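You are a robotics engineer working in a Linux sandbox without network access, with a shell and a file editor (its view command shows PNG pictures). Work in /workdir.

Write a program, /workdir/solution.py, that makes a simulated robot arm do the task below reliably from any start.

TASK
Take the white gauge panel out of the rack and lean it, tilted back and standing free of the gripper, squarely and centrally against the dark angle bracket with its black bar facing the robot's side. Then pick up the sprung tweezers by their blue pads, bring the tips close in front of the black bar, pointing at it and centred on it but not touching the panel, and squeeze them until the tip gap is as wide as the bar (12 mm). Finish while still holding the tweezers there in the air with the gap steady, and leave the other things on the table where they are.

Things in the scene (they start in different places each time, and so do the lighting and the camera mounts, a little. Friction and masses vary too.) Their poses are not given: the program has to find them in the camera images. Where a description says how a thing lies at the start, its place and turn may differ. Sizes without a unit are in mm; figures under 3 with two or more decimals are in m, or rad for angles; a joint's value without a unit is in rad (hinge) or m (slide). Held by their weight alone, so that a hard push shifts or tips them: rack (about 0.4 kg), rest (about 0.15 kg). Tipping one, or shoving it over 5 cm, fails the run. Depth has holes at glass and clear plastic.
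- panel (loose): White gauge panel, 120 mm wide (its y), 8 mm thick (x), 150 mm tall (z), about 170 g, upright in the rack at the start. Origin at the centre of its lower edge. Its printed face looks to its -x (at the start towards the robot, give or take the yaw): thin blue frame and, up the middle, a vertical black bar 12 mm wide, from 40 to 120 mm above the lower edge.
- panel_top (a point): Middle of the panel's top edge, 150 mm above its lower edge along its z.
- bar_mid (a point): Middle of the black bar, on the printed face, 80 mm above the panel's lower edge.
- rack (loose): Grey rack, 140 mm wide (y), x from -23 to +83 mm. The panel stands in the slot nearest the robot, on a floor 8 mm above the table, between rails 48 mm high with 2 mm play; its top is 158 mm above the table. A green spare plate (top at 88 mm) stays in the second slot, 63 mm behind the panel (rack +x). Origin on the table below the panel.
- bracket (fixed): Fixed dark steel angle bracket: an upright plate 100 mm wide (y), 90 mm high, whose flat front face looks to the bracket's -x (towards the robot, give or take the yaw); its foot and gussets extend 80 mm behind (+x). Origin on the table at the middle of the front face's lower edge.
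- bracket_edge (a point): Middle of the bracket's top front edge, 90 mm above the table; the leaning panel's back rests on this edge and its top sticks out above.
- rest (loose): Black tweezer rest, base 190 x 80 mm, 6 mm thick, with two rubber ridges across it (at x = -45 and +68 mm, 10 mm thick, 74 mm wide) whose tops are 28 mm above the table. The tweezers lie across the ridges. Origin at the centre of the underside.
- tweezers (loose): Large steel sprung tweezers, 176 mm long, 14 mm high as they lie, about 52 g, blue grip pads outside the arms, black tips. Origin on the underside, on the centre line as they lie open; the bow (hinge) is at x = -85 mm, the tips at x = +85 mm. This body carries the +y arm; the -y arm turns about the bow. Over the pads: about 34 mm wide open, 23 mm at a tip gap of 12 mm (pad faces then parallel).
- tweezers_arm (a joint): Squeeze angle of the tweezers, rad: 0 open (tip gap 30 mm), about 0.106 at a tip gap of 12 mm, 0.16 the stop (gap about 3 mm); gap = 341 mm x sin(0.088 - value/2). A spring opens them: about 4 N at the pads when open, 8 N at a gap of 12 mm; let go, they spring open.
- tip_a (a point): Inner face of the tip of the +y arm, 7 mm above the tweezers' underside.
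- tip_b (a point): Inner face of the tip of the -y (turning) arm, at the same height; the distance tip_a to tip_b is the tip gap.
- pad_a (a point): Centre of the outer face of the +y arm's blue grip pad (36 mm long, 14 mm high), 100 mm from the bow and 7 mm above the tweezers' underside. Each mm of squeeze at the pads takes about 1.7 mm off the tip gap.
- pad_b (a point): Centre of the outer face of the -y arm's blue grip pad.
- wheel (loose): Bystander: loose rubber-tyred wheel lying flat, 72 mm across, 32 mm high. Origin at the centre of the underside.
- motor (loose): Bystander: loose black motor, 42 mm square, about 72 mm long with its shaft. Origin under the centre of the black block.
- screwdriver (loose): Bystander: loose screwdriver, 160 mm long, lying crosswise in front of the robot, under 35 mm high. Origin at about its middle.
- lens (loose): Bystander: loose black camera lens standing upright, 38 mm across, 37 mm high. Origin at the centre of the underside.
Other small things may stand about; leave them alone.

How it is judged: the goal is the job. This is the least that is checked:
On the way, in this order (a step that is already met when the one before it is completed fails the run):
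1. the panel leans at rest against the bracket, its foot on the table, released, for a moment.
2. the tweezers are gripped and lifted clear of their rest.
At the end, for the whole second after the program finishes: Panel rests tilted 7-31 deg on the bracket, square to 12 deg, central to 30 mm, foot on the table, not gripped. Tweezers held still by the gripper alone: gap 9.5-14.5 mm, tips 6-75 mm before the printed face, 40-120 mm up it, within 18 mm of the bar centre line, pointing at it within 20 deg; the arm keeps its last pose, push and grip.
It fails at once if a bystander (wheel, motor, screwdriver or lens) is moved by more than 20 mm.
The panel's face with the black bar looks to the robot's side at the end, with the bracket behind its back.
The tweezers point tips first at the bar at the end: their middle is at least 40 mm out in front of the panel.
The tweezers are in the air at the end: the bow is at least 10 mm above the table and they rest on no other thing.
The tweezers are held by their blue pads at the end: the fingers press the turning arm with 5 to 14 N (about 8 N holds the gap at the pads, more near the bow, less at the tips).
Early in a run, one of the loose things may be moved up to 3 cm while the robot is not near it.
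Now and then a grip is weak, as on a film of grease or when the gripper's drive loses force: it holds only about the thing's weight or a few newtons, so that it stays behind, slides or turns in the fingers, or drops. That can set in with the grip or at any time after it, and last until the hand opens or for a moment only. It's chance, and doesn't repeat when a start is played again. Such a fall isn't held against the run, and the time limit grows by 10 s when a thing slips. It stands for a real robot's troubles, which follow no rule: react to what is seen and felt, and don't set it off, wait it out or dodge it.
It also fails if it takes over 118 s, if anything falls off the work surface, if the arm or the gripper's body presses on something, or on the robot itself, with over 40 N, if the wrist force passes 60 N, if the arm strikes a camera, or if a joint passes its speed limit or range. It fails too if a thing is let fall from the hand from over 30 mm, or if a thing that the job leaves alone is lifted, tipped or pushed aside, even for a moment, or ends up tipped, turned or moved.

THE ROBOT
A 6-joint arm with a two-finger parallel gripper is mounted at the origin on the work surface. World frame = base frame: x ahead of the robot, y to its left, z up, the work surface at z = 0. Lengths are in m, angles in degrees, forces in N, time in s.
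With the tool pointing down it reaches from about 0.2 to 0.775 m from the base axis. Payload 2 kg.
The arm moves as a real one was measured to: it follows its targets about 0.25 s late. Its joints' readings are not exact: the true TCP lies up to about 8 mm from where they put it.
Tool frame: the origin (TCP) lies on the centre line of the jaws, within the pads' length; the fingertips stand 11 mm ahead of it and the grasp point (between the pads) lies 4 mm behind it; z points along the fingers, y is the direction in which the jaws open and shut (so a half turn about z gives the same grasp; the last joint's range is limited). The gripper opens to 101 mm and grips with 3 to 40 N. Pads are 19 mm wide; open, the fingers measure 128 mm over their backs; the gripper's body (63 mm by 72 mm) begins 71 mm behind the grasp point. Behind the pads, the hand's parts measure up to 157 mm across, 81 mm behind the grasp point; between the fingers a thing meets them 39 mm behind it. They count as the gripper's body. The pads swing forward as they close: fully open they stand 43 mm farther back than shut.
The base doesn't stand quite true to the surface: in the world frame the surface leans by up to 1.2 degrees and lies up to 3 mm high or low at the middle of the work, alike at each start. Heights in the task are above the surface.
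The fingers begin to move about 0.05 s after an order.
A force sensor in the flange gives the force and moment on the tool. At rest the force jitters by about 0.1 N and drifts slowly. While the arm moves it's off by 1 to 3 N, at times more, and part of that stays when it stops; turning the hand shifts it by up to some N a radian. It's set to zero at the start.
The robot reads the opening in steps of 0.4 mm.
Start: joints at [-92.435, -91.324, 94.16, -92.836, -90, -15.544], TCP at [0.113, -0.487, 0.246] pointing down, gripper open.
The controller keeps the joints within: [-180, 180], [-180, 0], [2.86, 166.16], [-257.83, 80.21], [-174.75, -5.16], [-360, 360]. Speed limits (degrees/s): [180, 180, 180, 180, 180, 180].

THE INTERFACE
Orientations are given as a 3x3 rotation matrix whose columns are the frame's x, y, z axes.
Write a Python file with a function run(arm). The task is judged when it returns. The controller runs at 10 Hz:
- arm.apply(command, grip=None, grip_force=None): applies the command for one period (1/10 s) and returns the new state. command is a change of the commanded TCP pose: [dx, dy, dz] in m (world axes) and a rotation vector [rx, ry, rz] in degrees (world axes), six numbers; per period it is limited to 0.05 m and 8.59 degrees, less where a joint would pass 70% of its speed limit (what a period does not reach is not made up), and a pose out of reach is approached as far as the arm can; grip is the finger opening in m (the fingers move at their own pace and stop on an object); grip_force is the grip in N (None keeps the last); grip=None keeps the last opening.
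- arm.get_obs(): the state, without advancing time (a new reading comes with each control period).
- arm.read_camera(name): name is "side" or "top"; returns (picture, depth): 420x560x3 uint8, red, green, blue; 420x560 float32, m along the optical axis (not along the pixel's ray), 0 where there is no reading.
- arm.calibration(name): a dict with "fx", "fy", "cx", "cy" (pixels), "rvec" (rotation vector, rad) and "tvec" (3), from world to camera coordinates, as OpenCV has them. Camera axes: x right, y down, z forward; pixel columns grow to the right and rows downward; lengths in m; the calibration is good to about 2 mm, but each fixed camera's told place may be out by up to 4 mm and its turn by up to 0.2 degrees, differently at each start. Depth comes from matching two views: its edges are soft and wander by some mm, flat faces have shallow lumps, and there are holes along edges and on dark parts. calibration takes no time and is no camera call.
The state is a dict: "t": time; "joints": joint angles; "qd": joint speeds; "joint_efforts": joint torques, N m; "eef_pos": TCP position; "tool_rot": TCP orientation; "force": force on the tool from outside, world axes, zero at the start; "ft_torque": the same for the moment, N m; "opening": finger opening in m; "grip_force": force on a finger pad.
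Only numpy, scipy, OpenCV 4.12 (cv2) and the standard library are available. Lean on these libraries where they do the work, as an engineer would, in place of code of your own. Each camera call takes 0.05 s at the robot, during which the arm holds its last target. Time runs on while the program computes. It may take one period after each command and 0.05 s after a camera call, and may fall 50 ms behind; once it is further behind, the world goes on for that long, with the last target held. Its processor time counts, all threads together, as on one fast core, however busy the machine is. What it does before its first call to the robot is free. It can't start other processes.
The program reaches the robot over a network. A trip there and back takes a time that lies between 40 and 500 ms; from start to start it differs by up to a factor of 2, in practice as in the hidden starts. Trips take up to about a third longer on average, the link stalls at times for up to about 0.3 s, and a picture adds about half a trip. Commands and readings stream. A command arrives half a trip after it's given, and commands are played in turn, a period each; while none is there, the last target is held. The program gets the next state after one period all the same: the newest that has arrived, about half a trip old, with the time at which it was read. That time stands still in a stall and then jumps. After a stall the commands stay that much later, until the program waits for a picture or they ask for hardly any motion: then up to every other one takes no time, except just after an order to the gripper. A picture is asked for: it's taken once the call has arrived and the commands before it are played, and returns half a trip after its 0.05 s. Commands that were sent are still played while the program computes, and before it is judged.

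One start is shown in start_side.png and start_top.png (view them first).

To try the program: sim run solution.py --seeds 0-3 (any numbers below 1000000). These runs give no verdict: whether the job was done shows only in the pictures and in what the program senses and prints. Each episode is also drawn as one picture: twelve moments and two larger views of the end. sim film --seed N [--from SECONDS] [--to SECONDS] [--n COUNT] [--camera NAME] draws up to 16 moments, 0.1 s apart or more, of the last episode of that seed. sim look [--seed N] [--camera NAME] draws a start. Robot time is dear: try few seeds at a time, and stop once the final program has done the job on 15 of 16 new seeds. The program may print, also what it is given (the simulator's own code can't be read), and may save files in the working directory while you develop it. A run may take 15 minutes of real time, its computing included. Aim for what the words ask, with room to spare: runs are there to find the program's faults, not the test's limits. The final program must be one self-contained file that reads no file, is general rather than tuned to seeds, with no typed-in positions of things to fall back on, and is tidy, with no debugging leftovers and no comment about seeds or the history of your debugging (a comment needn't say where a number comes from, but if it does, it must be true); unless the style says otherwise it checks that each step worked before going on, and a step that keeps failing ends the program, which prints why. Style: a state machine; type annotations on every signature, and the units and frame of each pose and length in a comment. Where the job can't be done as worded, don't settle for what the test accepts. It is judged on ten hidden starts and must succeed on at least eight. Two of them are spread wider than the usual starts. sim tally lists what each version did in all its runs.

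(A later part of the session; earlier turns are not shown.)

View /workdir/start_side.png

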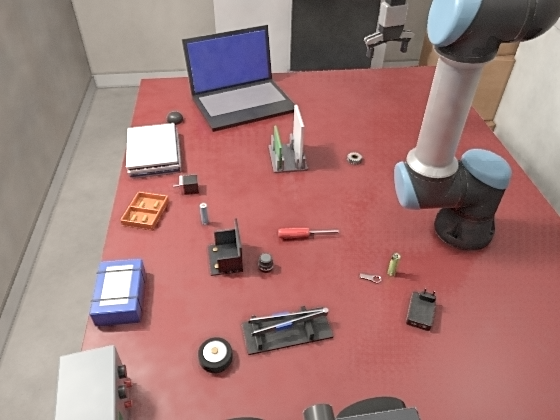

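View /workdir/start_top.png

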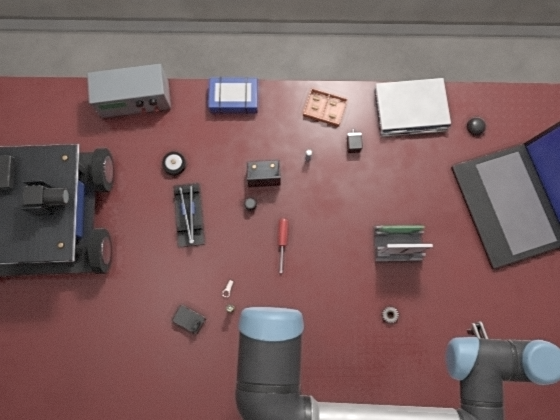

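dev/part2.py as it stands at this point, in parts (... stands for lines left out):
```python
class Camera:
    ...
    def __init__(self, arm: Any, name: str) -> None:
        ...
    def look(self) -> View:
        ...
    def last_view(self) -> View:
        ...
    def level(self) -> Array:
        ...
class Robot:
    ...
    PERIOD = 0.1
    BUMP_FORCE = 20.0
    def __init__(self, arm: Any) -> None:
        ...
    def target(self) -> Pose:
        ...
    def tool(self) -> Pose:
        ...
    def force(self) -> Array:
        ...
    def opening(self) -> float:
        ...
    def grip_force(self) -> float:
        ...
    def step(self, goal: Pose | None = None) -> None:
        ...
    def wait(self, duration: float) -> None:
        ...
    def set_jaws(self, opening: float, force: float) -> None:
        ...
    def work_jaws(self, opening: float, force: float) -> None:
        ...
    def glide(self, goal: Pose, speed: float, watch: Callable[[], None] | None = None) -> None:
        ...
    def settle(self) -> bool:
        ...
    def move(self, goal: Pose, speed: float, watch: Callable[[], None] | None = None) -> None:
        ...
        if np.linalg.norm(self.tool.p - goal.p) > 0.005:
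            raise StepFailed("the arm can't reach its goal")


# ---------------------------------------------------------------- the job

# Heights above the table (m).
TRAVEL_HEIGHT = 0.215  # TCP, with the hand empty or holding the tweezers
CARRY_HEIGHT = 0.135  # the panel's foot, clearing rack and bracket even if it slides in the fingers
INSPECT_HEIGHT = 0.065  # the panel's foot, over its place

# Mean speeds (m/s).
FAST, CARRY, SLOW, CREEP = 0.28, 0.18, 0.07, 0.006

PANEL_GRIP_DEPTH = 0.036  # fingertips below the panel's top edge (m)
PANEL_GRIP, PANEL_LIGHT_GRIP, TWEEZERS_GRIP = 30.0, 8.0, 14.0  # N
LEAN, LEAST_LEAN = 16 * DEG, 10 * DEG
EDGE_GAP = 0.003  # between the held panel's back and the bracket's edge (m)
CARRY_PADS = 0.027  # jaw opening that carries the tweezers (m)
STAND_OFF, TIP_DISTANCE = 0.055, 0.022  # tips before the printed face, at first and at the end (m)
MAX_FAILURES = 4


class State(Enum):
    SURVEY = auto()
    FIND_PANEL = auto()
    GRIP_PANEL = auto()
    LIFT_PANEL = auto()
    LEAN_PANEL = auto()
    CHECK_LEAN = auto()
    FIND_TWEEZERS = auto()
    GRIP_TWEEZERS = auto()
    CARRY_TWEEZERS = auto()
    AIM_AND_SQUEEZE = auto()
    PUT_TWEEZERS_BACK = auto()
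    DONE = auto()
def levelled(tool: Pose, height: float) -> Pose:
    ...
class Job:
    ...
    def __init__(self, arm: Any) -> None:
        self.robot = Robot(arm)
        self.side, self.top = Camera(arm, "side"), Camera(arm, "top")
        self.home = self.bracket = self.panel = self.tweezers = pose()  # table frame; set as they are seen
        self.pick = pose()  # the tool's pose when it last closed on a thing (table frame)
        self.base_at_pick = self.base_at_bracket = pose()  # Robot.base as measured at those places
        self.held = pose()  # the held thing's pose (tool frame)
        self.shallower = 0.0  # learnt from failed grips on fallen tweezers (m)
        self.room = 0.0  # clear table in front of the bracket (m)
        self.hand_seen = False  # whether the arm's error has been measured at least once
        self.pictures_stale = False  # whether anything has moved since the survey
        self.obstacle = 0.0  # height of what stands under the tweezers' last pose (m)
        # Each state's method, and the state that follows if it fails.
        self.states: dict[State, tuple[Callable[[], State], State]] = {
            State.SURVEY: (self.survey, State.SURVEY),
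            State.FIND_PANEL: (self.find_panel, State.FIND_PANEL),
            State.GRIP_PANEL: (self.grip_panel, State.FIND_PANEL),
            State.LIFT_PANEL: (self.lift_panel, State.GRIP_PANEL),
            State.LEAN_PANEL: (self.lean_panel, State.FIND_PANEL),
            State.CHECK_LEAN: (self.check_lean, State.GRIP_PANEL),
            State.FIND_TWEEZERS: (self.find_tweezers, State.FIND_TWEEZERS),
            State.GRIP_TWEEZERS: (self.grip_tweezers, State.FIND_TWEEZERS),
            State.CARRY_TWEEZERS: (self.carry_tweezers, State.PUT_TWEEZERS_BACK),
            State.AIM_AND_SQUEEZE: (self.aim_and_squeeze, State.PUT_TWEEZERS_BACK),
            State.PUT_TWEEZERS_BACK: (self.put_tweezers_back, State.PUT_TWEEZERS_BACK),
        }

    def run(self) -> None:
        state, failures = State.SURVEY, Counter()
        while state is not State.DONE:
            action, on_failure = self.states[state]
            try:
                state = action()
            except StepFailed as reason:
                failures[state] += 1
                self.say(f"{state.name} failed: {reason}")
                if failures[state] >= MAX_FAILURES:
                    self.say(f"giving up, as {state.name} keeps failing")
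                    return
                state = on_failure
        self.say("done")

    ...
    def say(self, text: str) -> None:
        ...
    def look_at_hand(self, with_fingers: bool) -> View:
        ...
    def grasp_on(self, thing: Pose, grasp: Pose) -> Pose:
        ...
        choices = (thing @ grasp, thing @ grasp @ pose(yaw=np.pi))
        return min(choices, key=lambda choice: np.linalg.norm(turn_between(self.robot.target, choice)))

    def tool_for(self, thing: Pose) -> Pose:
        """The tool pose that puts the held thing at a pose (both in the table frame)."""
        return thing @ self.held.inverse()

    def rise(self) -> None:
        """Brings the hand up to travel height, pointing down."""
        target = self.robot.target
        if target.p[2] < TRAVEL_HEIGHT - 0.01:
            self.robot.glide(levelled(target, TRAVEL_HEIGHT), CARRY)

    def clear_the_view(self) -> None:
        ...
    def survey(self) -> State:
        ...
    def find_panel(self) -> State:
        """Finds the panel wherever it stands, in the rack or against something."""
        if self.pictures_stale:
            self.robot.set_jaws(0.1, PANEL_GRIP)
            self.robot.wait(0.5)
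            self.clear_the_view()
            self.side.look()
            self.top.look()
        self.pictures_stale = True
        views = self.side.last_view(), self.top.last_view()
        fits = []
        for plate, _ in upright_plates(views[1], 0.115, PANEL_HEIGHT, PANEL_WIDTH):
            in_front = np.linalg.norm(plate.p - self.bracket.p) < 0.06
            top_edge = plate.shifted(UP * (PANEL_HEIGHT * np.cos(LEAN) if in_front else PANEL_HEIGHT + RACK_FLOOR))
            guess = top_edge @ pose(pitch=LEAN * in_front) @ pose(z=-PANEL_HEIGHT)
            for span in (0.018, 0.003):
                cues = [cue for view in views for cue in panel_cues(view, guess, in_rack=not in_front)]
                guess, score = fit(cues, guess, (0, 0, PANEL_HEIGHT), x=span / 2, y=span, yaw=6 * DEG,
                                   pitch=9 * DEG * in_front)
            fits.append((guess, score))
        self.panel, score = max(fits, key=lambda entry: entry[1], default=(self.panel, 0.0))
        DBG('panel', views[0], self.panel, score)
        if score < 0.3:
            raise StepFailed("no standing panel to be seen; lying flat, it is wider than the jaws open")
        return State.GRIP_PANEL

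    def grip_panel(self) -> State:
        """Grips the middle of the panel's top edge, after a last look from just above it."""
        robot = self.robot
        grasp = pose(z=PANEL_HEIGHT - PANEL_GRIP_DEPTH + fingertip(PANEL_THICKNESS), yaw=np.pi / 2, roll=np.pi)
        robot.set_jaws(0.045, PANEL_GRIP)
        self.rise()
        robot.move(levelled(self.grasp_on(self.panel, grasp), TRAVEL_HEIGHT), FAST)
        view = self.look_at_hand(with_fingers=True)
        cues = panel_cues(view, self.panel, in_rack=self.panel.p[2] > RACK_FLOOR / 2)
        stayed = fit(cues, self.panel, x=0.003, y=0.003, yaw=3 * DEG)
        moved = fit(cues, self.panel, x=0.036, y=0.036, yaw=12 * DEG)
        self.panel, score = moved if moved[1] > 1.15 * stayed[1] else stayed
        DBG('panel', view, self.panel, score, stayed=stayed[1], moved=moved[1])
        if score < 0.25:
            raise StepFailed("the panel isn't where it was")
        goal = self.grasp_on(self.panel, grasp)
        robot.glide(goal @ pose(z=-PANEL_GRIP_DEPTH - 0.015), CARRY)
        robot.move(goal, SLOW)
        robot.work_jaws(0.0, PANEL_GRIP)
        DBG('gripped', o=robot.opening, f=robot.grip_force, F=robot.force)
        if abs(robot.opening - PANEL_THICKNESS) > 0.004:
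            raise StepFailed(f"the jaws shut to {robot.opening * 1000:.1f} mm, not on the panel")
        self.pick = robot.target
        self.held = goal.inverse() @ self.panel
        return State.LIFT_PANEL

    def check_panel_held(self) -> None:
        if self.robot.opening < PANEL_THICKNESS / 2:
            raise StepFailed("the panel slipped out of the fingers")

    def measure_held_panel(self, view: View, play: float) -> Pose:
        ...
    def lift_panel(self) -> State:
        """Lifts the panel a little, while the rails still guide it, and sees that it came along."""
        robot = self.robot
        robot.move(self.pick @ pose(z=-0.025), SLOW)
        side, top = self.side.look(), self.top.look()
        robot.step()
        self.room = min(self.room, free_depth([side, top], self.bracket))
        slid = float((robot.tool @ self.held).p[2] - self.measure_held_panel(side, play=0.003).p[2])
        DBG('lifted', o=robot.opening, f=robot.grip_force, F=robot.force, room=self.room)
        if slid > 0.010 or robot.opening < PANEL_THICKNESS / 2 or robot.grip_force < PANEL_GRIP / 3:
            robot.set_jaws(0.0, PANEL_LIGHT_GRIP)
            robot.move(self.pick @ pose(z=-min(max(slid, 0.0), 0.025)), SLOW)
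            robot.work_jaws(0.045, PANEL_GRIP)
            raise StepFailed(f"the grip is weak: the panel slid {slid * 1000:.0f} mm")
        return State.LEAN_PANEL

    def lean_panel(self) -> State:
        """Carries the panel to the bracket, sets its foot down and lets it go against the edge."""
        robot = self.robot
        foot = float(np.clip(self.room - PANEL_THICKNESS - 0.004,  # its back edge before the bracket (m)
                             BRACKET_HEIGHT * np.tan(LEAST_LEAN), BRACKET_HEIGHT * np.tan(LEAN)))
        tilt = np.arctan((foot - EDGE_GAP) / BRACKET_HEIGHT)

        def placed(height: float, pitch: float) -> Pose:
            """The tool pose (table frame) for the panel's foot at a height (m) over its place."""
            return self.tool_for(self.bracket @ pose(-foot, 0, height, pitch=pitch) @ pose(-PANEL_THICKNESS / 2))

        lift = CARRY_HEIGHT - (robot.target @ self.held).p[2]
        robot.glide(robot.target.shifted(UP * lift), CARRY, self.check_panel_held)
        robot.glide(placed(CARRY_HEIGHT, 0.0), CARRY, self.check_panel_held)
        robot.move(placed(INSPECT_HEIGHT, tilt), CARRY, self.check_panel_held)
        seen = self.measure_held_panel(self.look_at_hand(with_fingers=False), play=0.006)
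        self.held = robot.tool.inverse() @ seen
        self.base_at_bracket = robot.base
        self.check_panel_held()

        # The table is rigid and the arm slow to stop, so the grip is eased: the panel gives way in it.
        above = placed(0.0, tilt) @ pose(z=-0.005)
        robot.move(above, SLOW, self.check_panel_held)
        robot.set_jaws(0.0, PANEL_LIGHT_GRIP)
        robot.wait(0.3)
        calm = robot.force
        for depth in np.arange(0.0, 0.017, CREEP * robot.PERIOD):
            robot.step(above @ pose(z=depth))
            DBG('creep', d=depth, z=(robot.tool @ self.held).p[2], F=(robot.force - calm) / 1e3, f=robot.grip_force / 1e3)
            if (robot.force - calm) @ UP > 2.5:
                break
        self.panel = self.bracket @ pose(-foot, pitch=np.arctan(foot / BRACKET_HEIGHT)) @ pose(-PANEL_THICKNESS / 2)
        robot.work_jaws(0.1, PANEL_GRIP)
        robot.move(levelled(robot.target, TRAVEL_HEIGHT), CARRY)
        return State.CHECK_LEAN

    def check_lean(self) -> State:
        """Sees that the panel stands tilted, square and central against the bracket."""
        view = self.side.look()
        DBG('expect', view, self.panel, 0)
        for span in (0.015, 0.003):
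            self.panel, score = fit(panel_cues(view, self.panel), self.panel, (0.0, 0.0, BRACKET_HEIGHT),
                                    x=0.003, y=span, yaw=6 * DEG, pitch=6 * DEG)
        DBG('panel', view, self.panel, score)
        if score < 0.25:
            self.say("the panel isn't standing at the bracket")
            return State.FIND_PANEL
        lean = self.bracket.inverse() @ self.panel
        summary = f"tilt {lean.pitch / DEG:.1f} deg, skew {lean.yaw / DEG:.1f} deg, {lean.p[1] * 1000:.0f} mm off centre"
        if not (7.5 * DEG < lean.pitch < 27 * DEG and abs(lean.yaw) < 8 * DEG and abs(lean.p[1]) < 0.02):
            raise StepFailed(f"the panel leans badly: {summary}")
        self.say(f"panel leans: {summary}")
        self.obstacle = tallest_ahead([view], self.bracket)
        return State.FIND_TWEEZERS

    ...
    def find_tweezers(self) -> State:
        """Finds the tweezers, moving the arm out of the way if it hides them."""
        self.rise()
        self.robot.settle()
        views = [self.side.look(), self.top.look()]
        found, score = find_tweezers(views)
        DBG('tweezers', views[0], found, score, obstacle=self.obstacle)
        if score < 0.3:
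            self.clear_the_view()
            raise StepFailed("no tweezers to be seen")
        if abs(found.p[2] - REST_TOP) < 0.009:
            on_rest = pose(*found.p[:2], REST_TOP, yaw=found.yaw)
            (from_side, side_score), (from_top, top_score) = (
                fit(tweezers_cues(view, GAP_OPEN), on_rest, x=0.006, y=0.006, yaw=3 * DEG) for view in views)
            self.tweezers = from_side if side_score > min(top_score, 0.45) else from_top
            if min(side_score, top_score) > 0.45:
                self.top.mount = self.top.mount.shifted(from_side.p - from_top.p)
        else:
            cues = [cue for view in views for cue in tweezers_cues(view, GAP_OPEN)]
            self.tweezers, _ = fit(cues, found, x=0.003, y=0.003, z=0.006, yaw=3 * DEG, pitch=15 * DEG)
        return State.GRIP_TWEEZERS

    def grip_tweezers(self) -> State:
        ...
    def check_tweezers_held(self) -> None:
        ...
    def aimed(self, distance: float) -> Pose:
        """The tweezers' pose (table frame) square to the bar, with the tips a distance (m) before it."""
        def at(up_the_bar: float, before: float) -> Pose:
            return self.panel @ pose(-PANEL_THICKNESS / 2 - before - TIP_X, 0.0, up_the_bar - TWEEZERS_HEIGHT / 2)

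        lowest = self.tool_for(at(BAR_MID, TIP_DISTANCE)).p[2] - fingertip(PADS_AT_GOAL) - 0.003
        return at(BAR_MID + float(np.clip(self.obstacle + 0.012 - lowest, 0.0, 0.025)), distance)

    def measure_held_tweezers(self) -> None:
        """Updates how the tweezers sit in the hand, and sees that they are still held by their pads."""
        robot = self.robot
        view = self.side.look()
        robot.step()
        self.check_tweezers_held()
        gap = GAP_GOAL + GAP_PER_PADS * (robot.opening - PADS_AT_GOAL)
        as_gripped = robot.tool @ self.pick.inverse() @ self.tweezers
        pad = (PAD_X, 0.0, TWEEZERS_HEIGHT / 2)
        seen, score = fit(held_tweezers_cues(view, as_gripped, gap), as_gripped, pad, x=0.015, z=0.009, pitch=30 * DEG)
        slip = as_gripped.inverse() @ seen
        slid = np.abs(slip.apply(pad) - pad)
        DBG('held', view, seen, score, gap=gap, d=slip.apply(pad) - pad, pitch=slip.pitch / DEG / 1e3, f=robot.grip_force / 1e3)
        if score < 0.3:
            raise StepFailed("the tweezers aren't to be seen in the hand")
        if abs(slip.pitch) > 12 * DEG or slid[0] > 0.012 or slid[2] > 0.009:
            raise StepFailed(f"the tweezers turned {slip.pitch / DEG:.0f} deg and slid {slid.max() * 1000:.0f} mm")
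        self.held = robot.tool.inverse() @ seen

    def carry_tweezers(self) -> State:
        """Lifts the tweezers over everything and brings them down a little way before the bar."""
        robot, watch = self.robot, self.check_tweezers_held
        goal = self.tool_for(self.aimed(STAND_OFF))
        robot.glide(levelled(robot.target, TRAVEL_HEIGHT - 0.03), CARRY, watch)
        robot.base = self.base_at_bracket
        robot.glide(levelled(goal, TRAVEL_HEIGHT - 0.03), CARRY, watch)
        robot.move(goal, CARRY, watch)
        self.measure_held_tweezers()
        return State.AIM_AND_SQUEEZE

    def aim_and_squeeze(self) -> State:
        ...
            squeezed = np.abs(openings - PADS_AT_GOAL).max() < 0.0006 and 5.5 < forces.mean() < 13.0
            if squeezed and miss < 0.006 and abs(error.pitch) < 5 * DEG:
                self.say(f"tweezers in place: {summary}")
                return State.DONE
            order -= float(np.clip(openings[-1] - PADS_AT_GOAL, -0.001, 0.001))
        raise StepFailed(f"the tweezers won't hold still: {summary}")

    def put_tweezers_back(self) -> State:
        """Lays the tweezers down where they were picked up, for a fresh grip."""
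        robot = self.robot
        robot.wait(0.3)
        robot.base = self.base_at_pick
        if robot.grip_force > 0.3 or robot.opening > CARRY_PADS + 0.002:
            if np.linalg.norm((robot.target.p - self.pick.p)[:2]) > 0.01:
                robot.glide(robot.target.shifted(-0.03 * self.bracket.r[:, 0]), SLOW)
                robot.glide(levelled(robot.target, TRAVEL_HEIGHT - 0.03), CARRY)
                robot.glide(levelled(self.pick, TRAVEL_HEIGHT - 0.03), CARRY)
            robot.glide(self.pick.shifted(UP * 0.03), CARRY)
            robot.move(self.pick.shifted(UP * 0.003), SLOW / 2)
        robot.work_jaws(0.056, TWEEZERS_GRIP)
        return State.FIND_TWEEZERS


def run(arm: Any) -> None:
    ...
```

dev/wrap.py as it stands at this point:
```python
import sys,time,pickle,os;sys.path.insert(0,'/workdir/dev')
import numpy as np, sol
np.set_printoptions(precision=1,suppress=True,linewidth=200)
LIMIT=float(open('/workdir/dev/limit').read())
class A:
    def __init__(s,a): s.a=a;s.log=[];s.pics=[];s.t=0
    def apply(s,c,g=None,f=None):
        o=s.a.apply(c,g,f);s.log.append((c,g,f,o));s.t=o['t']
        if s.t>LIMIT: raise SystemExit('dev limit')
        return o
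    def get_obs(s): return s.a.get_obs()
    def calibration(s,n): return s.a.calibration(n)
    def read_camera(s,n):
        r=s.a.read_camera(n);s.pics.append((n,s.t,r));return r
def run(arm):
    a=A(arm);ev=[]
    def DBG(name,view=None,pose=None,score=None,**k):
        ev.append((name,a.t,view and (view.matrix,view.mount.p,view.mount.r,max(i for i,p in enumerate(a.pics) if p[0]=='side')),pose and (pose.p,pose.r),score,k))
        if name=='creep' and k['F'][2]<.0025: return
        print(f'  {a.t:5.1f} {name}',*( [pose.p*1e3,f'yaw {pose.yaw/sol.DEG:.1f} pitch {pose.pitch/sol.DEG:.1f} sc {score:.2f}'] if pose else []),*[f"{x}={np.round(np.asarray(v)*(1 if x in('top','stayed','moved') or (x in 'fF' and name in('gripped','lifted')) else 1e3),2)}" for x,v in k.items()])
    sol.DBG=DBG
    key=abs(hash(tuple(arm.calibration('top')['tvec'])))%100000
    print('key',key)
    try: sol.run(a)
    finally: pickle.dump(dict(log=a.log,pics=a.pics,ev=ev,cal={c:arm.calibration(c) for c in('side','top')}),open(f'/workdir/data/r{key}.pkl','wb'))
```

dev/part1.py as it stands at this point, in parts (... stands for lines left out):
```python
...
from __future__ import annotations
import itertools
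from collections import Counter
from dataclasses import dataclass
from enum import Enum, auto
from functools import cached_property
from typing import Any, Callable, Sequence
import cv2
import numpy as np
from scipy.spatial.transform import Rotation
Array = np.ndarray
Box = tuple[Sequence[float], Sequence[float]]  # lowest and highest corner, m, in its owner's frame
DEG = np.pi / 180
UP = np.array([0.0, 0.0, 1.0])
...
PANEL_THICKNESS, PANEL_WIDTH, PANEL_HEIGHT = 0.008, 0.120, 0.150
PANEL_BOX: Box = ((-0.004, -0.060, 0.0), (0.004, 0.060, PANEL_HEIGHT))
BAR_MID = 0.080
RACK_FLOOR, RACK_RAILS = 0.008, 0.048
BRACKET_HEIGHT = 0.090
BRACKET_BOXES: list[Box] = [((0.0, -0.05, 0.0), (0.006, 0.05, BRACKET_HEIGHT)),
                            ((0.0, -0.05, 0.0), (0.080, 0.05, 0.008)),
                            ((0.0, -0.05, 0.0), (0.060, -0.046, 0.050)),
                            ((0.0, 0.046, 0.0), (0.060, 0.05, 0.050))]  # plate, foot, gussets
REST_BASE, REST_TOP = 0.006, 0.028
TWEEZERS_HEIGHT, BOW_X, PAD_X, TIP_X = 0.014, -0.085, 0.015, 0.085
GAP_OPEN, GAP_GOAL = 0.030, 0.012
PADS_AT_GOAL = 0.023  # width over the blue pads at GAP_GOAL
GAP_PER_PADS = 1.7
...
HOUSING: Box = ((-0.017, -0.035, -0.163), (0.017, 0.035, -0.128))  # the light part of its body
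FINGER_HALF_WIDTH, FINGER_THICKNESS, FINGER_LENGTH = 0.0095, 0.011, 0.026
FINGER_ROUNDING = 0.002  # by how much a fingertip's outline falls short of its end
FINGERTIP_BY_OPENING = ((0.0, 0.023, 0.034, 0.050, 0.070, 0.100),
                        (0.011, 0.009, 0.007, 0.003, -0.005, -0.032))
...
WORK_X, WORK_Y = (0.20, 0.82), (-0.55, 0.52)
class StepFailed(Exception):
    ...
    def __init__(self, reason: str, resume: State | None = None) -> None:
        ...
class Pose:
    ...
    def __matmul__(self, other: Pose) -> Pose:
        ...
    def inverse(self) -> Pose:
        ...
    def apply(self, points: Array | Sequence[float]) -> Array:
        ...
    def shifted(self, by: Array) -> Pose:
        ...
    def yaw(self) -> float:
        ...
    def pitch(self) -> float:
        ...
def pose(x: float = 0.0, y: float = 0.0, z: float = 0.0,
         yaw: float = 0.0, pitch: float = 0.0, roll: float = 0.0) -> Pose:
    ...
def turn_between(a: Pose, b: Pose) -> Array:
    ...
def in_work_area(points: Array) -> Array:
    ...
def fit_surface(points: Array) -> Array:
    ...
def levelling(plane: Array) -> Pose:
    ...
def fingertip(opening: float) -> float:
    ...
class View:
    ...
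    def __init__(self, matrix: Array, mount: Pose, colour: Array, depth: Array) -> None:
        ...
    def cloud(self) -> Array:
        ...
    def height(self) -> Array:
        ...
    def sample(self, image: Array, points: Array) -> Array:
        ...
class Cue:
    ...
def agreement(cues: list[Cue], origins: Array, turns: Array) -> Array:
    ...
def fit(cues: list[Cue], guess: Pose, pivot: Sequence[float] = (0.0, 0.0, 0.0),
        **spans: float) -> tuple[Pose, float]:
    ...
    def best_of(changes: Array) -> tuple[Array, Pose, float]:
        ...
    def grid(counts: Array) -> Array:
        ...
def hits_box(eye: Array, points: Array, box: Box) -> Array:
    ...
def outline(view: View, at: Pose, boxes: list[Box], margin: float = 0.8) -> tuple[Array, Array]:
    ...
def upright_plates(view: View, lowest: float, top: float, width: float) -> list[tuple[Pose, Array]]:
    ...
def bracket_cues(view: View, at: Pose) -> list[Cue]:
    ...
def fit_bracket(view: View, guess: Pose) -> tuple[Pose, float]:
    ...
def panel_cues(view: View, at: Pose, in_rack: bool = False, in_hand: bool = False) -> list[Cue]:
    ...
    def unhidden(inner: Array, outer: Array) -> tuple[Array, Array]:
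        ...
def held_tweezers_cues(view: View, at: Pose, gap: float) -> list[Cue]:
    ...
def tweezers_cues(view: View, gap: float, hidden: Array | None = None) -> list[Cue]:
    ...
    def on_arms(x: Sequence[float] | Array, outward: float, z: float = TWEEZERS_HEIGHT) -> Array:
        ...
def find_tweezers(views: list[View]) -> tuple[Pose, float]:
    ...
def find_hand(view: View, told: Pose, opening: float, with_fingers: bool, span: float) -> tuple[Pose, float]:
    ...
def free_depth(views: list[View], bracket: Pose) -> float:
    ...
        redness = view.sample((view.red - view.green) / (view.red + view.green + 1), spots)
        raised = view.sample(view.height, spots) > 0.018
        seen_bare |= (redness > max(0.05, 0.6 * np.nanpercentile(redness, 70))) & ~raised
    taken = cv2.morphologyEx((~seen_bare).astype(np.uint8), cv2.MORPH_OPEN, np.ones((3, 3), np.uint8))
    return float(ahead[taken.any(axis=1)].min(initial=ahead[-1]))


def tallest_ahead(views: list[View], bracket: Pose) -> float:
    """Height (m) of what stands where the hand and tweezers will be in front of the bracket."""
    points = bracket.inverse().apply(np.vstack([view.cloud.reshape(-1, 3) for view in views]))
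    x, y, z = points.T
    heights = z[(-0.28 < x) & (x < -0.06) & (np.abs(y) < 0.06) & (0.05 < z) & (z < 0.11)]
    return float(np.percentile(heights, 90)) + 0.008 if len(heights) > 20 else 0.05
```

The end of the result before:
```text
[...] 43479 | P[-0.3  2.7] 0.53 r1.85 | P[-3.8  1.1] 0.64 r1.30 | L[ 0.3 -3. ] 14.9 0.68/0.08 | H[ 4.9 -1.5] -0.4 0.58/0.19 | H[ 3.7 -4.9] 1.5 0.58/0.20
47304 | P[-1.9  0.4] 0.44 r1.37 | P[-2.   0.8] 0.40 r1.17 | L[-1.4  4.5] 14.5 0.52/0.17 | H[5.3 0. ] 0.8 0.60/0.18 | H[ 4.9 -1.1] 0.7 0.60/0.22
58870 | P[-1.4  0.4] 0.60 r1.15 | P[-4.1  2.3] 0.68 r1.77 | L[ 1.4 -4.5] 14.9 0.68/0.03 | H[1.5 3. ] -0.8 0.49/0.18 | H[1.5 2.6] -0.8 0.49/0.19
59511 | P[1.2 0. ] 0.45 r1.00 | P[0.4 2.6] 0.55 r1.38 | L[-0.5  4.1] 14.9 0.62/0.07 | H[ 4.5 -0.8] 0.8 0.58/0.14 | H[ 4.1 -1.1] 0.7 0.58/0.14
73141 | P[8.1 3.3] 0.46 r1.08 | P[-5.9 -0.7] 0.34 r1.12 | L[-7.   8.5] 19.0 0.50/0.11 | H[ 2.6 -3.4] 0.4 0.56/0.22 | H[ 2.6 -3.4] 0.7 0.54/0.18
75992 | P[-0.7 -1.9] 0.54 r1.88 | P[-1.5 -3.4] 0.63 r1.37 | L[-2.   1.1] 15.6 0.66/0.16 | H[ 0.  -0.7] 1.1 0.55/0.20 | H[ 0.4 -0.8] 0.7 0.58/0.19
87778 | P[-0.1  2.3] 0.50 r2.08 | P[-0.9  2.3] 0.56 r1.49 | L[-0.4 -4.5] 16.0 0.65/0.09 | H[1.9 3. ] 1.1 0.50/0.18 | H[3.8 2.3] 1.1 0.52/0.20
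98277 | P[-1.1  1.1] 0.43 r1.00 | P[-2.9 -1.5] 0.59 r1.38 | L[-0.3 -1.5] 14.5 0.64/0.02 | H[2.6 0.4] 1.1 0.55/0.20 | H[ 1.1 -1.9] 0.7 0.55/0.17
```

```bash
cd /workdir; python3 - <<'E'
def rep(a,b):
    global s
    assert a in s,a
    s=s.replace(a,b)
def cut(a,b,new):
    global s
    i=s.index(a);j=s.index(b,i);s=s[:i]+new+s[j:]
s=open('dev/part2.py').read()
rep("State.LEAN_PANEL: (self.lean_panel, State.FIND_PANEL)","State.LEAN_PANEL: (self.lean_panel, State.LEAN_PANEL)")
rep("state = on_failure","state = reason.resume or on_failure")
rep("""            raise StepFailed("no standing panel to be seen; lying flat, it is wider than the jaws open")
        return State.GRIP_PANEL""","""            raise StepFailed("no standing panel to be seen; lying flat, it is wider than the jaws open")
        return State.CHECK_LEAN if self.at_bracket(self.panel) else State.GRIP_PANEL""")
rep("in_front = np.linalg.norm(plate.p - self.bracket.p) < 0.06","in_front = self.at_bracket(plate)")
rep("    def rise(self)",'''    def at_bracket(self, panel: Pose) -> bool:
        """Whether a panel pose (table frame) is at the bracket's face rather than in the rack."""
        return bool(np.linalg.norm((panel.p - self.bracket.p)[:2]) < 0.075)

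    def rise(self)''')
rep("in_rack=self.panel.p[2] > RACK_FLOOR / 2","in_rack=not self.at_bracket(self.panel)")
rep("""        if self.robot.opening < PANEL_THICKNESS / 2:
            raise StepFailed("the panel slipped out of the fingers")""","""        if abs(self.robot.opening - PANEL_THICKNESS) > 0.004:
            raise StepFailed("the panel is no longer between the fingers", State.FIND_PANEL)""")
rep("""        if slid > 0.010 or robot.opening < PANEL_THICKNESS / 2 or robot.grip_force""","""        self.check_panel_held()
        if slid > 0.010 or robot.grip_force""")
rep("""            raise StepFailed(f"the grip is weak: the panel slid {slid * 1000:.0f} mm")""","""            raise StepFailed(f"the grip is weak: {felt:.1f} N, and the panel slid {slid * 1000:.0f} mm")""")
rep("        if slid > 0.010 or robot.grip_force <","        felt = robot.grip_force\n        if slid > 0.010 or felt <")
cut("        lift = CARRY_HEIGHT","        robot.move(placed(INSPECT",'''        carried = robot.target @ self.held
        height = INSPECT_HEIGHT if self.at_bracket(carried) else CARRY_HEIGHT
        robot.glide(robot.target.shifted(UP * (height - carried.p[2])), CARRY, self.check_panel_held)
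        if not self.at_bracket(carried):
            robot.glide(placed(height, 0.0), CARRY, self.check_panel_held)
''')
rep("""            self.say("the panel isn't standing at the bracket")
            return State.FIND_PANEL""","""            raise StepFailed("the panel isn't standing at the bracket", State.FIND_PANEL)""")
rep("""        DBG('panel', view, self.panel, score)
        if score < 0.25:""","""        DBG('panel', view, self.panel, score)
        if score < 0.3:""")
rep("""        if score < 0.3:
            raise StepFailed("the tweezers aren't""","""        if score < 0.36:
            raise StepFailed("the tweezers aren't""")
rep("slid[2] > 0.009","slid[2] > 0.011")
rep("pad, x=0.015, z=0.009,","pad, x=0.015, z=0.012,")
rep("    def measure_held_tweezers(self) -> None:\n        \"\"\"Updates how the tweezers sit in the hand, and sees that they are still held by their pads.\"\"\"","    def measure_held_tweezers(self) -> None:\n        \"\"\"Updates how the tweezers sit in the hand; sees that their pads are held and the panel stands.\"\"\"")
rep("""        self.held = robot.tool.inverse() @ seen

    def carry_tweezers""","""        self.held = robot.tool.inverse() @ seen
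        self.panel_stands = fit(panel_cues(view, self.panel), self.panel, x=0.003, y=0.003)[1] > 0.25
        if not self.panel_stands:
            raise StepFailed("the panel no longer stands where it did")

    def carry_tweezers""")
rep("        self.obstacle = tallest_ahead([view], self.bracket)","        self.panel_stands, self.obstacle = True, tallest_ahead(view, self.bracket)")
rep("        self.hand_seen = False ","        self.panel_stands = False  # whether it was last seen leaning on the bracket\n        self.hand_seen = False ")
cut("    def put_tweezers_back","def run(arm",'''    def check_tweezers_there(self) -> None:
        if self.robot.grip_force < 0.3 and self.robot.opening < CARRY_PADS + 0.002:
            raise StepFailed("the tweezers are no longer between the fingers", State.FIND_TWEEZERS)

    def put_tweezers_back(self) -> State:
        """Lays the tweezers down where they were picked up, for a fresh grip."""
        robot, watch = self.robot, self.check_tweezers_there
        robot.wait(0.3)
        robot.base = self.base_at_pick
        watch()
        if np.linalg.norm((robot.target.p - self.pick.p)[:2]) > 0.01:
            robot.glide(robot.target.shifted(-0.03 * self.bracket.r[:, 0]), SLOW, watch)
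            robot.glide(levelled(robot.target, TWEEZERS_CARRY_HEIGHT), CARRY, watch)
            robot.glide(levelled(self.pick, TWEEZERS_CARRY_HEIGHT), CARRY, watch)
        robot.move(self.pick.shifted(UP * 0.03), CARRY, watch)
        robot.move(self.pick.shifted(UP * 0.003), SLOW / 2, watch)
        robot.work_jaws(TWEEZERS_OPENING, TWEEZERS_GRIP)
        return State.FIND_TWEEZERS if self.panel_stands else State.FIND_PANEL


''')
s=s.replace("TRAVEL_HEIGHT - 0.03)","TWEEZERS_CARRY_HEIGHT)").replace("0.056","TWEEZERS_OPENING").replace("0.045, PANEL_GRIP","PANEL_OPENING, PANEL_GRIP").replace("jaws(0.1, ","jaws(WIDE_OPEN, ")
rep("TRAVEL_HEIGHT = 0.215  # TCP, with the hand empty or holding the tweezers\n","TRAVEL_HEIGHT = 0.215  # TCP, with the hand empty\nTWEEZERS_CARRY_HEIGHT = 0.185  # TCP, with the tweezers clearing the leaning panel\n")
rep("CARRY_PADS = ","WIDE_OPEN, PANEL_OPENING, TWEEZERS_OPENING = 0.100, 0.045, 0.056  # jaw openings (m)\nCARRY_PADS = ")
open('dev/part2.py','w').write(s)
s=open('dev/part1.py').read()
rep("def tallest_ahead(views: list[View], bracket","def tallest_ahead(view: View, bracket")
rep("""    points = bracket.inverse().apply(np.vstack([view.cloud.reshape(-1, 3) for view in views]))
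    x, y, z = points.T""","""    x, y, z = bracket.inverse().apply(view.cloud.reshape(-1, 3)).T""")
open('dev/part1.py','w').write(s)

s=open('dev/wrap.py').read()
rep("        o=s.a.apply(c,g,f);","""        if g is not None: s.g=(g,f)
        g,f=s.inject(g,f)
        o=s.a.apply(c,g,f);s.o=o
        if s.fake: o=dict(o,**s.fake)
        """)
rep("    def get_obs","""    fake=None;phase='';o=None;n=0;done=False;active=False
    def inject(s,g,f):
        if s.done or not FAULT or s.o is None: return g,f
        z=s.o['eef_pos'][2]
        if s.active and g is not None and g>.04: s.done=True;s.fake=None;return g,f
        def start(): s.active=True;print(f'  {s.t:5.1f} INJECT',FAULT)
        if FAULT=='panel_stay' and s.phase=='lift_panel':
            if not s.active: start();s.fake=dict(opening=.0073,grip_force=28.)
            return .0095,f
        if FAULT=='panel_drop_place' and s.phase=='lean_panel' and 'hand2' in s.seen:
            if not s.active: start()
            s.n+=1
            if s.n<5: return .012,30
            s.done=True;return 0.,30
        if FAULT=='tw_weak' and s.phase=='carry_tweezers' and (z>.16 or s.active) or (FAULT=='tw_weak' and s.active):
            if not s.active: start()
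            return s.g[0],3.
        if FAULT in('tw_drop','tw_drop_bar','tw_stay') and (s.active or (FAULT=='tw_stay' and s.phase=='carry_tweezers') or (FAULT=='tw_drop' and s.phase=='carry_tweezers' and z>.17 and s.o['eef_pos'][1]<s.y0-.09) or (FAULT=='tw_drop_bar' and s.phase=='aim_and_squeeze' and s.g[0]<.025)):
            if not s.active: start()
            s.n+=1
            if s.n<7: return .04,14
            s.done=True;return s.g
        if s.phase=='grip_tweezers': s.y0=s.o['eef_pos'][1]
        return g,f
    def get_obs""")
rep("class A:","FAULT=open('/workdir/dev/fault').read().strip()\nclass A:")
rep("        ev.append(","        if name=='hand' and a.phase=='lean_panel': a.seen.add('hand2')\n        ev.append(")
rep("    try: sol.run(a)","""    a.seen=set();job=sol.Job(a)
    def tag(fn):
        def g(): a.phase=fn.__name__;return fn()
        return g
    job.states={k:(tag(f),n) for k,(f,n) in job.states.items()}
    try:
        job.run()
        if FAULT=='gap':
            r=job.robot;r.glide(r.target.shifted(np.array([-.04,0,.12])),.15)
            for w in (.023,.0227,.027,.031):
                r.move(sol.pose(.45,.42,.36,yaw=sol.levelled(r.target,0).yaw if w!=.023 else round(r.target.yaw/np.pi)*np.pi,roll=np.pi),.2);r.work_jaws(w,14);r.wait(.5)
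                for i in range(2): v=job.side.look();DBG('gap',v,r.tool@job.held,0,o=r.opening,f=r.grip_force/1e3)""")
open('dev/wrap.py','w').write(s)
E
cat dev/part1.py dev/part2.py > dev/sol.py
t(){ echo $1 > dev/fault; echo "=== $1"; sim run dev/wrap.py --seeds $2 | grep -v -E 'expect|bracket \[|creep| hand '; }
t gap 108; t panel_stay 109; t panel_drop_place 110; t tw_weak 111; t tw_drop 112; t tw_drop_bar 113; t tw_stay 114
```

```text
=== gap
seed 108: ran (56.68 s, 0.2 s of it while the program computed)
  peaks (forces smoothed over 0.04 s; joint_speed as a share of its limit): {'wrist_N': 18.89, 'joint_speed': 0.35}
  printed:
    key 28584
        0.0 panel [ 399.4 -224.3    8. ] yaw -6.3 pitch -0.0 sc 0.62
        4.6 panel [ 399.3 -225.4    8. ] yaw -5.9 pitch -0.0 sc 0.69 stayed=0.69 moved=0.69
        7.6 gripped o=7.3 f=28.32 F=[ 0.6 -0.4  2.3]
       10.4 panel [ 397.7 -225.1   33.6] yaw -5.9 pitch 0.0 sc 0.60 d=[-1.5 -0.   0.8] pitch=0.0 stayed=0.6 moved=0.59
       10.4 lifted o=7.3 f=27.6 F=[ 0.8 -0.4 -2.5] room=59.0
       15.8 panel [629.5  81.   68.1] yaw -0.0 pitch 14.2 sc 0.58 d=[-3.4 -0.   1.9] pitch=-0.0 stayed=0.58 moved=0.57
       22.4 panel [632.8  76.4   1.4] yaw 2.3 pitch 16.4 sc 0.58
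    [ 22.4 s] panel leans: tilt 16.4 deg, skew 2.3 deg, -4 mm off centre
       22.4 tweezers [459.7 243.9  28.8] yaw -18.5 pitch -0.0 sc 0.68 obstacle=50.0
       28.4 tweezers [460.  243.4  28. ] yaw -18.5 pitch -0.0 sc 0.72 d=[0. 0. 0.]
       31.9 gripped o=27.65 f=9.1 F=[-1.5 -0.8  9.8]
       36.4 held [512.9  70.7 110.9] yaw 2.3 pitch 17.1 sc 0.56 gap=19.25 d=[-1.9  0.  -1.9] pitch=0.75 f=6.04
       39.4 held [546.8  72.1 102.5] yaw 2.3 pitch 14.1 sc 0.58 gap=12.72 d=[-2.2  0.  -1.5] pitch=-1.5 f=7.67
    [ 39.9 s] tweezers in place: pads 23.4 mm apart at 7.7 N, tips 3.1 mm and 2.2 deg off their aim
    [ 39.9 s] done
       45.3 gap [432.9 420.  356.8] yaw 0.0 pitch -1.5 sc 0.00 o=23.42 f=7.67
       45.3 gap [432.9 420.  356.8] yaw 0.0 pitch -1.5 sc 0.00 o=23.42 f=7.67
       48.6 gap [432.9 420.  356.8] yaw 0.0 pitch -1.5 sc 0.00 o=23.04 f=7.83
       48.6 gap [432.9 420.  356.8] yaw 0.0 pitch -1.5 sc 0.00 o=23.04 f=7.83
       51.2 gap [432.9 420.  356.8] yaw 0.0 pitch -1.5 sc 0.00 o=27.26 f=6.08
       51.2 gap [432.9 420.  356.8] yaw 0.0 pitch -1.5 sc 0.00 o=27.26 f=6.08
       53.9 gap [432.9 420.  356.8] yaw 0.0 pitch -1.5 sc 0.00 o=31.1 f=4.83
       53.9 gap [432.9 420.  356.8] yaw 0.0 pitch -1.5 sc 0.00 o=31.1 f=4.83
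seed 108 drawn, picture: /workdir/pics/film_39_108.png
1 run
=== panel_stay
seed 109: ran (74.93 s, 0.23 s of it while the program computed)
  peaks (forces smoothed over 0.04 s; joint_speed as a share of its limit): {'wrist_N': 20.46, 'joint_speed': 0.39}
  printed:
    key 88310
        0.0 panel [ 552.8 -175.8    8. ] yaw -6.6 pitch -0.0 sc 0.63
        5.5 panel [ 552.4 -176.2    8. ] yaw -6.6 pitch -0.0 sc 0.59 stayed=0.59 moved=0.59
        8.7 gripped o=7.3 f=29.08 F=[-1.3 -0.7  3.3]
        8.7 INJECT panel_stay
       11.7 panel [ 548.8 -175.8   36. ] yaw -6.6 pitch 0.4 sc 0.46 d=[-3.6 -0.   3. ] pitch=0.38 stayed=0.46 moved=0.44
       11.7 lifted o=7.3 f=28.0 F=[ 0.5  0.1 -0.7] room=59.0
       17.2 panel [661.2 145.4  28.3] yaw 0.2 pitch 15.3 sc 0.10 d=[ -0.3   0.  -40.9] pitch=1.12 stayed=0.09 moved=0.1
       24.6 panel [657.1 129.6   7.5] yaw 16.7 pitch 28.8 sc 0.13
    [ 24.6 s] CHECK_LEAN failed: the panel isn't standing at the bracket
       30.1 panel [ 550.7 -175.6    8. ] yaw -6.8 pitch -0.0 sc 0.64
       35.5 panel [ 550.5 -174.9    8. ] yaw -6.4 pitch -0.0 sc 0.63 stayed=0.63 moved=0.63
       38.8 gripped o=7.3 f=29.09 F=[ 0.4 -0.9  1.9]
       41.9 panel [ 540.3 -173.7   36.4] yaw -6.4 pitch 2.6 sc 0.47 d=[-10.2   0.    3.5] pitch=2.62 stayed=0.47 moved=0.37
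       41.9 lifted o=7.3 f=28.36 F=[ 1. -0. -3.] room=59.0
       47.4 panel [667.  145.4  67.6] yaw 0.2 pitch 14.6 sc 0.52 d=[-5.1  0.  -1.5] pitch=0.38 stayed=0.52 moved=0.51
       54.3 panel [673.2 140.4   1.1] yaw 0.2 pitch 15.2 sc 0.62
    [ 54.3 s] panel leans: tilt 15.2 deg, skew -0.0 deg, -4 mm off centre
       54.3 tweezers [536.  286.8  29.1] yaw 2.9 pitch -0.0 sc 0.67 obstacle=50.0
       61.2 tweezers [537.2 286.1  28. ] yaw 2.9 pitch -0.0 sc 0.75 d=[0. 0. 0.]
       64.8 gripped o=27.65 f=10.18 F=[ 0.4  0.6 11.8]
       69.4 held [549.5 139.9 108.9] yaw 0.2 pitch 15.3 sc 0.59 gap=19.25 d=[-3.8 -0.  -1.5] pitch=0.0 f=5.92
       72.6 held [584.1 140.1 100.6] yaw 0.2 pitch 15.3 sc 0.58 gap=12.72 d=[-4.9 -0.  -1.9] pitch=-0.0 f=7.36
    [ 73.1 s] tweezers in place: pads 23.4 mm apart at 7.4 N, tips 1.2 mm and 0.0 deg off their aim
    [ 73.1 s] done
seed 109 drawn, picture: /workdir/pics/film_40_109.png
1 run
=== panel_drop_place
seed 110: ran (28.46 s, 0.28 s of it while the program computed)
  peaks (forces smoothed over 0.04 s; joint_speed as a share of its limit): {'wrist_N': 48.28, 'joint_speed': 0.34}
  printed:
    key 43196
        0.0 panel [ 536.8 -196.5    8. ] yaw -1.1 pitch -0.0 sc 0.53
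        4.6 panel [ 534.8 -198.7    8. ] yaw -0.4 pitch -0.0 sc 0.65 stayed=0.65 moved=0.65
        7.7 gripped o=7.3 f=28.5 F=[0.4 0.2 2.5]
       10.1 panel [ 544.5 -198.7   41.1] yaw -0.4 pitch -4.1 sc 0.44 d=[ 9.7 -0.   8.3] pitch=-4.12 stayed=0.44 moved=0.35
       10.1 lifted o=7.3 f=27.88 F=[ 0.3 -0.1 -1.9] room=48.0
       14.7 panel [567.   64.8  69.7] yaw -5.0 pitch 11.2 sc 0.35 d=[0.3 0.  4.3] pitch=-3.0 stayed=0.35 moved=0.33
       14.7 INJECT panel_drop_place
    [ 15.6 s] LEAN_PANEL failed: the panel is no longer between the fingers
       20.5 panel [388.2 493.3   8. ] yaw -89.8 pitch -0.0 sc 0.11
    [ 20.5 s] FIND_PANEL failed: no standing panel to be seen; lying flat, it is wider than the jaws open
       22.3 panel [387.6 493.3   8. ] yaw -90.1 pitch -0.0 sc 0.11
    [ 22.3 s] FIND_PANEL failed: no standing panel to be seen; lying flat, it is wider than the jaws open
       24.1 panel [388.1 493.3   8. ] yaw -89.6 pitch -0.0 sc 0.11
    [ 24.1 s] FIND_PANEL failed: no standing panel to be seen; lying flat, it is wider than the jaws open
       25.9 panel [387.7 492.2   8. ] yaw -87.3 pitch -0.0 sc 0.11
    [ 25.9 s] FIND_PANEL failed: no standing panel to be seen; lying flat, it is wider than the jaws open
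    [ 25.9 s] giving up, as FIND_PANEL keeps failing
seed 110 drawn, picture: /workdir/pics/film_41_110.png
1 run
=== tw_weak
seed 111: ran (62.05 s, 0.21 s of it while the program computed)
  peaks (forces smoothed over 0.04 s; joint_speed as a share of its limit): {'wrist_N': 21.08, 'joint_speed': 0.27}
  printed:
    key 88930
        0.0 panel [ 492.9 -291.9    8. ] yaw 6.7 pitch -0.0 sc 0.57
        5.0 panel [ 490.5 -290.7    8. ] yaw 6.4 pitch -0.0 sc 0.54 stayed=0.54 moved=0.54
        8.3 gripped o=7.3 f=28.55 F=[ 0.5 -0.7  2.9]
       11.2 panel [ 479.8 -291.8   37.5] yaw 6.4 pitch 4.5 sc 0.42 d=[-10.6   0.    4.6] pitch=4.5 stayed=0.42 moved=0.41
       11.2 lifted o=7.3 f=28.1 F=[-0.1 -0.5 -1. ] room=59.0
       16.2 panel [675.6 -45.3  66.2] yaw 6.7 pitch 14.6 sc 0.49 d=[-1.4  0.  -1.1] pitch=0.38 stayed=0.49 moved=0.49
       23.4 panel [680.3 -53.4   1.6] yaw 6.0 pitch 14.9 sc 0.61
    [ 23.4 s] panel leans: tilt 14.9 deg, skew -0.8 deg, -6 mm off centre
       23.4 tweezers [506.4 200.7  26.5] yaw -8.4 pitch -0.0 sc 0.67 obstacle=50.0
       29.6 tweezers [505. 202.  28.] yaw -8.4 pitch -0.0 sc 0.72 d=[ 1.1 -0.2  0. ]
       33.3 gripped o=27.65 f=10.34 F=[-3.2  0.6 13.4]
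       34.7 INJECT tw_weak
    [ 35.4 s] CARRY_TWEEZERS failed: the grip gave way: 4.7 N at 31.5 mm
       44.2 tweezers [504.  200.8  28.4] yaw -8.8 pitch -0.0 sc 0.45 obstacle=50.0
       48.2 tweezers [505.8 200.2  28. ] yaw -9.1 pitch -0.0 sc 0.72 d=[ 0.4 -0.1  0. ]
       51.8 gripped o=27.65 f=10.03 F=[-2.3  1.  14.1]
       56.8 held [560.2 -65.6 107.8] yaw 6.0 pitch 14.5 sc 0.56 gap=19.25 d=[-0.  -0.  -1.1] pitch=-0.37 f=5.97
       59.8 held [591.8 -62.4 100. ] yaw 5.9 pitch 16.8 sc 0.53 gap=12.72 d=[-0.   0.  -2.2] pitch=1.5 f=7.45
    [ 60.3 s] tweezers in place: pads 23.4 mm apart at 7.4 N, tips 3.5 mm and 1.9 deg off their aim
    [ 60.3 s] done
seed 111 drawn, picture: /workdir/pics/film_42_111.png
1 run
=== tw_drop
seed 112: ran (64.72 s, 0.25 s of it while the program computed)
  peaks (forces smoothed over 0.04 s; joint_speed as a share of its limit): {'wrist_N': 20.35, 'joint_speed': 0.41}
  printed:
    key 77877
        0.0 panel [ 423.5 -263.6    8. ] yaw -19.7 pitch -0.0 sc 0.60
        4.4 panel [ 423.6 -263.3    8. ] yaw -19.0 pitch -0.0 sc 0.63 stayed=0.63 moved=0.63
        7.7 gripped o=7.3 f=27.52 F=[ 0.5 -0.8  2.4]
       10.3 panel [ 423.9 -263.3   33.6] yaw -19.0 pitch -0.7 sc 0.52 d=[0.5 0.  0.8] pitch=-0.75 stayed=0.52 moved=0.52
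       10.3 lifted o=7.3 f=26.94 F=[ 0.6 -0.7 -2.2] room=59.0
       15.3 panel [602.9 -47.   67.5] yaw 7.2 pitch 13.9 sc 0.59 d=[ 0.6 -0.   0.4] pitch=-0.37 stayed=0.59 moved=0.59
       22.1 panel [603.6 -51.9   1.1] yaw 7.6 pitch 16.7 sc 0.55
    [ 22.1 s] panel leans: tilt 16.7 deg, skew 0.4 deg, -4 mm off centre
       22.1 tweezers [556.5 238.   27.6] yaw -3.3 pitch -0.0 sc 0.68 obstacle=50.0
       28.1 tweezers [557.7 238.3  28. ] yaw -3.3 pitch -0.0 sc 0.74 d=[0. 0. 0.]
       31.7 gripped o=27.65 f=9.8 F=[-1.9 -0.1 11. ]
       34.1 INJECT tw_drop
    [ 34.7 s] CARRY_TWEEZERS failed: the grip gave way: 0.0 N at 38.8 mm
    [ 35.3 s] PUT_TWEEZERS_BACK failed: the tweezers are no longer between the fingers
       36.8 tweezers [495.1  -3.8  35.1] yaw -0.8 pitch -0.0 sc 0.30 obstacle=50.0
       41.2 tweezers [504.  -10.3  28. ] yaw -0.8 pitch -0.0 sc 0.62 d=[9.8 0.2 0. ]
       44.9 gripped o=26.88 f=0.0 F=[-0.5 -0.6  0.3]
    [ 45.9 s] GRIP_TWEEZERS failed: the fingers feel 0.0 N at 26.9 mm, not the squeezed pads
       47.9 tweezers [489.3 -36.2   1.1] yaw -0.4 pitch -0.0 sc 0.37 obstacle=50.0
       52.1 tweezers [500.5 -37.7  -1.5] yaw -4.5 pitch 1.9 sc 0.62 d=[11.3  0.8 -0.4]
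       55.7 gripped o=27.65 f=9.79 F=[-0.9  1.4 11.8]
       59.6 held [490.6 -67.1 112.8] yaw 7.6 pitch 16.8 sc 0.52 gap=19.25 d=[ 2.6 -0.   1.1] pitch=0.0 f=6.59
       62.5 held [518.5 -63.4 101.6] yaw 7.6 pitch 18.3 sc 0.55 gap=12.72 d=[ 2.6 -0.  -0.8] pitch=1.5 f=8.0
    [ 62.9 s] tweezers in place: pads 23.4 mm apart at 8.0 N, tips 3.7 mm and 1.5 deg off their aim
    [ 62.9 s] done
seed 112 drawn, picture: /workdir/pics/film_43_112.png
1 run
=== tw_drop_bar
seed 113: stopped at 84.21 s: the force at the wrist passed 60 N (84.21 s, 0.17 s of it while the program computed)
  peaks (forces smoothed over 0.04 s; joint_speed as a share of its limit): {'wrist_N': 61.34, 'joint_speed': 0.49}
  printed:
    key 44787
        0.0 panel [ 520.9 -400.5    8. ] yaw 4.6 pitch -0.0 sc 0.57
        4.3 panel [ 520.4 -399.8    8. ] yaw 5.0 pitch -0.0 sc 0.59 stayed=0.59 moved=0.59
        7.4 gripped o=7.3 f=28.8 F=[ 0.9 -0.5  1.9]
        9.9 panel [ 519.  -399.8   30.9] yaw 5.0 pitch -0.7 sc 0.53 d=[-1.4 -0.  -1.9] pitch=-0.75 stayed=0.53 moved=0.53
        9.9 lifted o=7.3 f=28.21 F=[ 0.7  0.1 -2.2] room=59.0
       15.8 panel [602.8  44.9  68.1] yaw 3.0 pitch 14.2 sc 0.57 d=[-7.9  0.   0.4] pitch=-0.0 stayed=0.57 moved=0.56
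       22.2 panel [609.2  41.5   1.5] yaw 3.4 pitch 16.0 sc 0.60
    [ 22.2 s] panel leans: tilt 16.0 deg, skew 0.4 deg, -4 mm off centre
       22.2 tweezers [438.7 288.   26.9] yaw 18.5 pitch -0.0 sc 0.65 obstacle=50.0
       27.9 tweezers [437.4 288.4  28. ] yaw 18.5 pitch -0.0 sc 0.70 d=[0. 0. 0.]
       31.2 gripped o=27.65 f=10.39 F=[-1.1 -3.  12.3]
       36.1 held [492.8  34.4 105.1] yaw 3.4 pitch 16.4 sc 0.61 gap=19.25 d=[ 3.4 -0.  -5.6] pitch=0.37 f=6.45
       37.4 INJECT tw_drop_bar
    [ 38.9 s] AIM_AND_SQUEEZE failed: the grip gave way: 0.0 N at 23.0 mm
    [ 39.2 s] PUT_TWEEZERS_BACK failed: the tweezers are no longer between the fingers
       40.9 tweezers [517.6  15.3   0.4] yaw -7.6 pitch -0.0 sc 0.34 obstacle=50.0
       44.7 tweezers [520.4  22.2   7.6] yaw -0.9 pitch -7.1 sc 0.47 d=[ 0.7 -0.   0.1]
       51.5 gripped o=52.61 f=17.77 F=[  6.8 -10.6  35.6]
    [ 52.2 s] GRIP_TWEEZERS failed: the fingers feel 17.8 N at 52.6 mm, not the squeezed pads
       57.3 tweezers [518.   17.6   2.6] yaw -7.6 pitch -0.0 sc 0.38 obstacle=50.0
       63.9 tweezers [518.5  18.6   3.7] yaw -5.0 pitch -2.6 sc 0.46 d=[-0.4  0.  -0. ]
       69.8 gripped o=55.68 f=19.45 F=[-17.   -3.2  37.4]
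    [ 70.9 s] GRIP_TWEEZERS failed: the fingers feel 19.4 N at 55.7 mm, not the squeezed pads
       75.8 tweezers [518.2  16.7   1.9] yaw -8.0 pitch -0.0 sc 0.34 obstacle=50.0
       82.1 tweezers [520.3  18.    3.4] yaw -5.0 pitch -3.0 sc 0.46 d=[ 1.1 -0.1  0.1]
seed 113 drawn, picture: /workdir/pics/film_44_113.png
1 run
=== tw_stay
seed 114: ran (63.58 s, 0.16 s of it while the program computed)
  peaks (forces smoothed over 0.04 s; joint_speed as a share of its limit): {'wrist_N': 33.31, 'joint_speed': 0.44}
  printed:
    key 36301
        0.0 panel [ 444.6 -367.6    8. ] yaw 8.5 pitch -0.0 sc 0.60
        5.0 panel [ 442.9 -369.     8. ] yaw 8.5 pitch -0.0 sc 0.65 stayed=0.65 moved=0.65
        8.4 gripped o=7.3 f=26.99 F=[-0.1  0.1  1.4]
       11.6 panel [ 442.7 -368.9   34.3] yaw 8.5 pitch 0.8 sc 0.61 d=[-0.1  0.   1.5] pitch=0.75 stayed=0.61 moved=0.58
       11.6 lifted o=7.3 f=26.5 F=[ 0.   0.7 -2.4] room=59.0
       17.7 panel [632.3  67.3  72.9] yaw -10.9 pitch 14.2 sc 0.64 d=[-6.8  0.   7.1] pitch=0.0 stayed=0.64 moved=0.53
       31.8 panel [638.7  56.6   0.6] yaw -10.9 pitch 15.6 sc 0.64
    [ 31.8 s] panel leans: tilt 15.6 deg, skew 0.0 deg, -8 mm off centre
       31.8 tweezers [510.9 212.6  31.8] yaw 9.9 pitch -0.0 sc 0.72 obstacle=50.0
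       38.4 tweezers [510.2 209.8  28. ] yaw 9.9 pitch -0.0 sc 0.75 d=[0. 0. 0.]
       42.0 gripped o=27.65 f=10.08 F=[-4.  -2.2 12.2]
       42.0 INJECT tw_stay
    [ 42.8 s] CARRY_TWEEZERS failed: the grip gave way: 0.0 N at 39.9 mm
    [ 43.4 s] PUT_TWEEZERS_BACK failed: the tweezers are no longer between the fingers
       45.3 tweezers [508.8 209.9  26.9] yaw 9.9 pitch -0.0 sc 0.50 obstacle=50.0
       49.7 tweezers [509.  210.7  28. ] yaw 9.9 pitch -0.0 sc 0.74 d=[0. 0. 0.]
       53.4 gripped o=27.65 f=10.07 F=[-4.2 -2.4 11.4]
       58.0 held [523.9  78.8 109.3] yaw -10.9 pitch 16.4 sc 0.57 gap=19.25 d=[2.2 0.  0. ] pitch=0.75 f=6.18
       61.3 held [552.7  73.2 100.7] yaw -10.9 pitch 14.9 sc 0.58 gap=12.72 d=[ 1.9  0.  -0. ] pitch=-0.0 f=8.0
    [ 61.7 s] tweezers in place: pads 23.4 mm apart at 8.0 N, tips 0.9 mm and 0.7 deg off their aim
    [ 61.7 s] done
seed 114 drawn, picture: /workdir/pics/film_45_114.png
1 run
```

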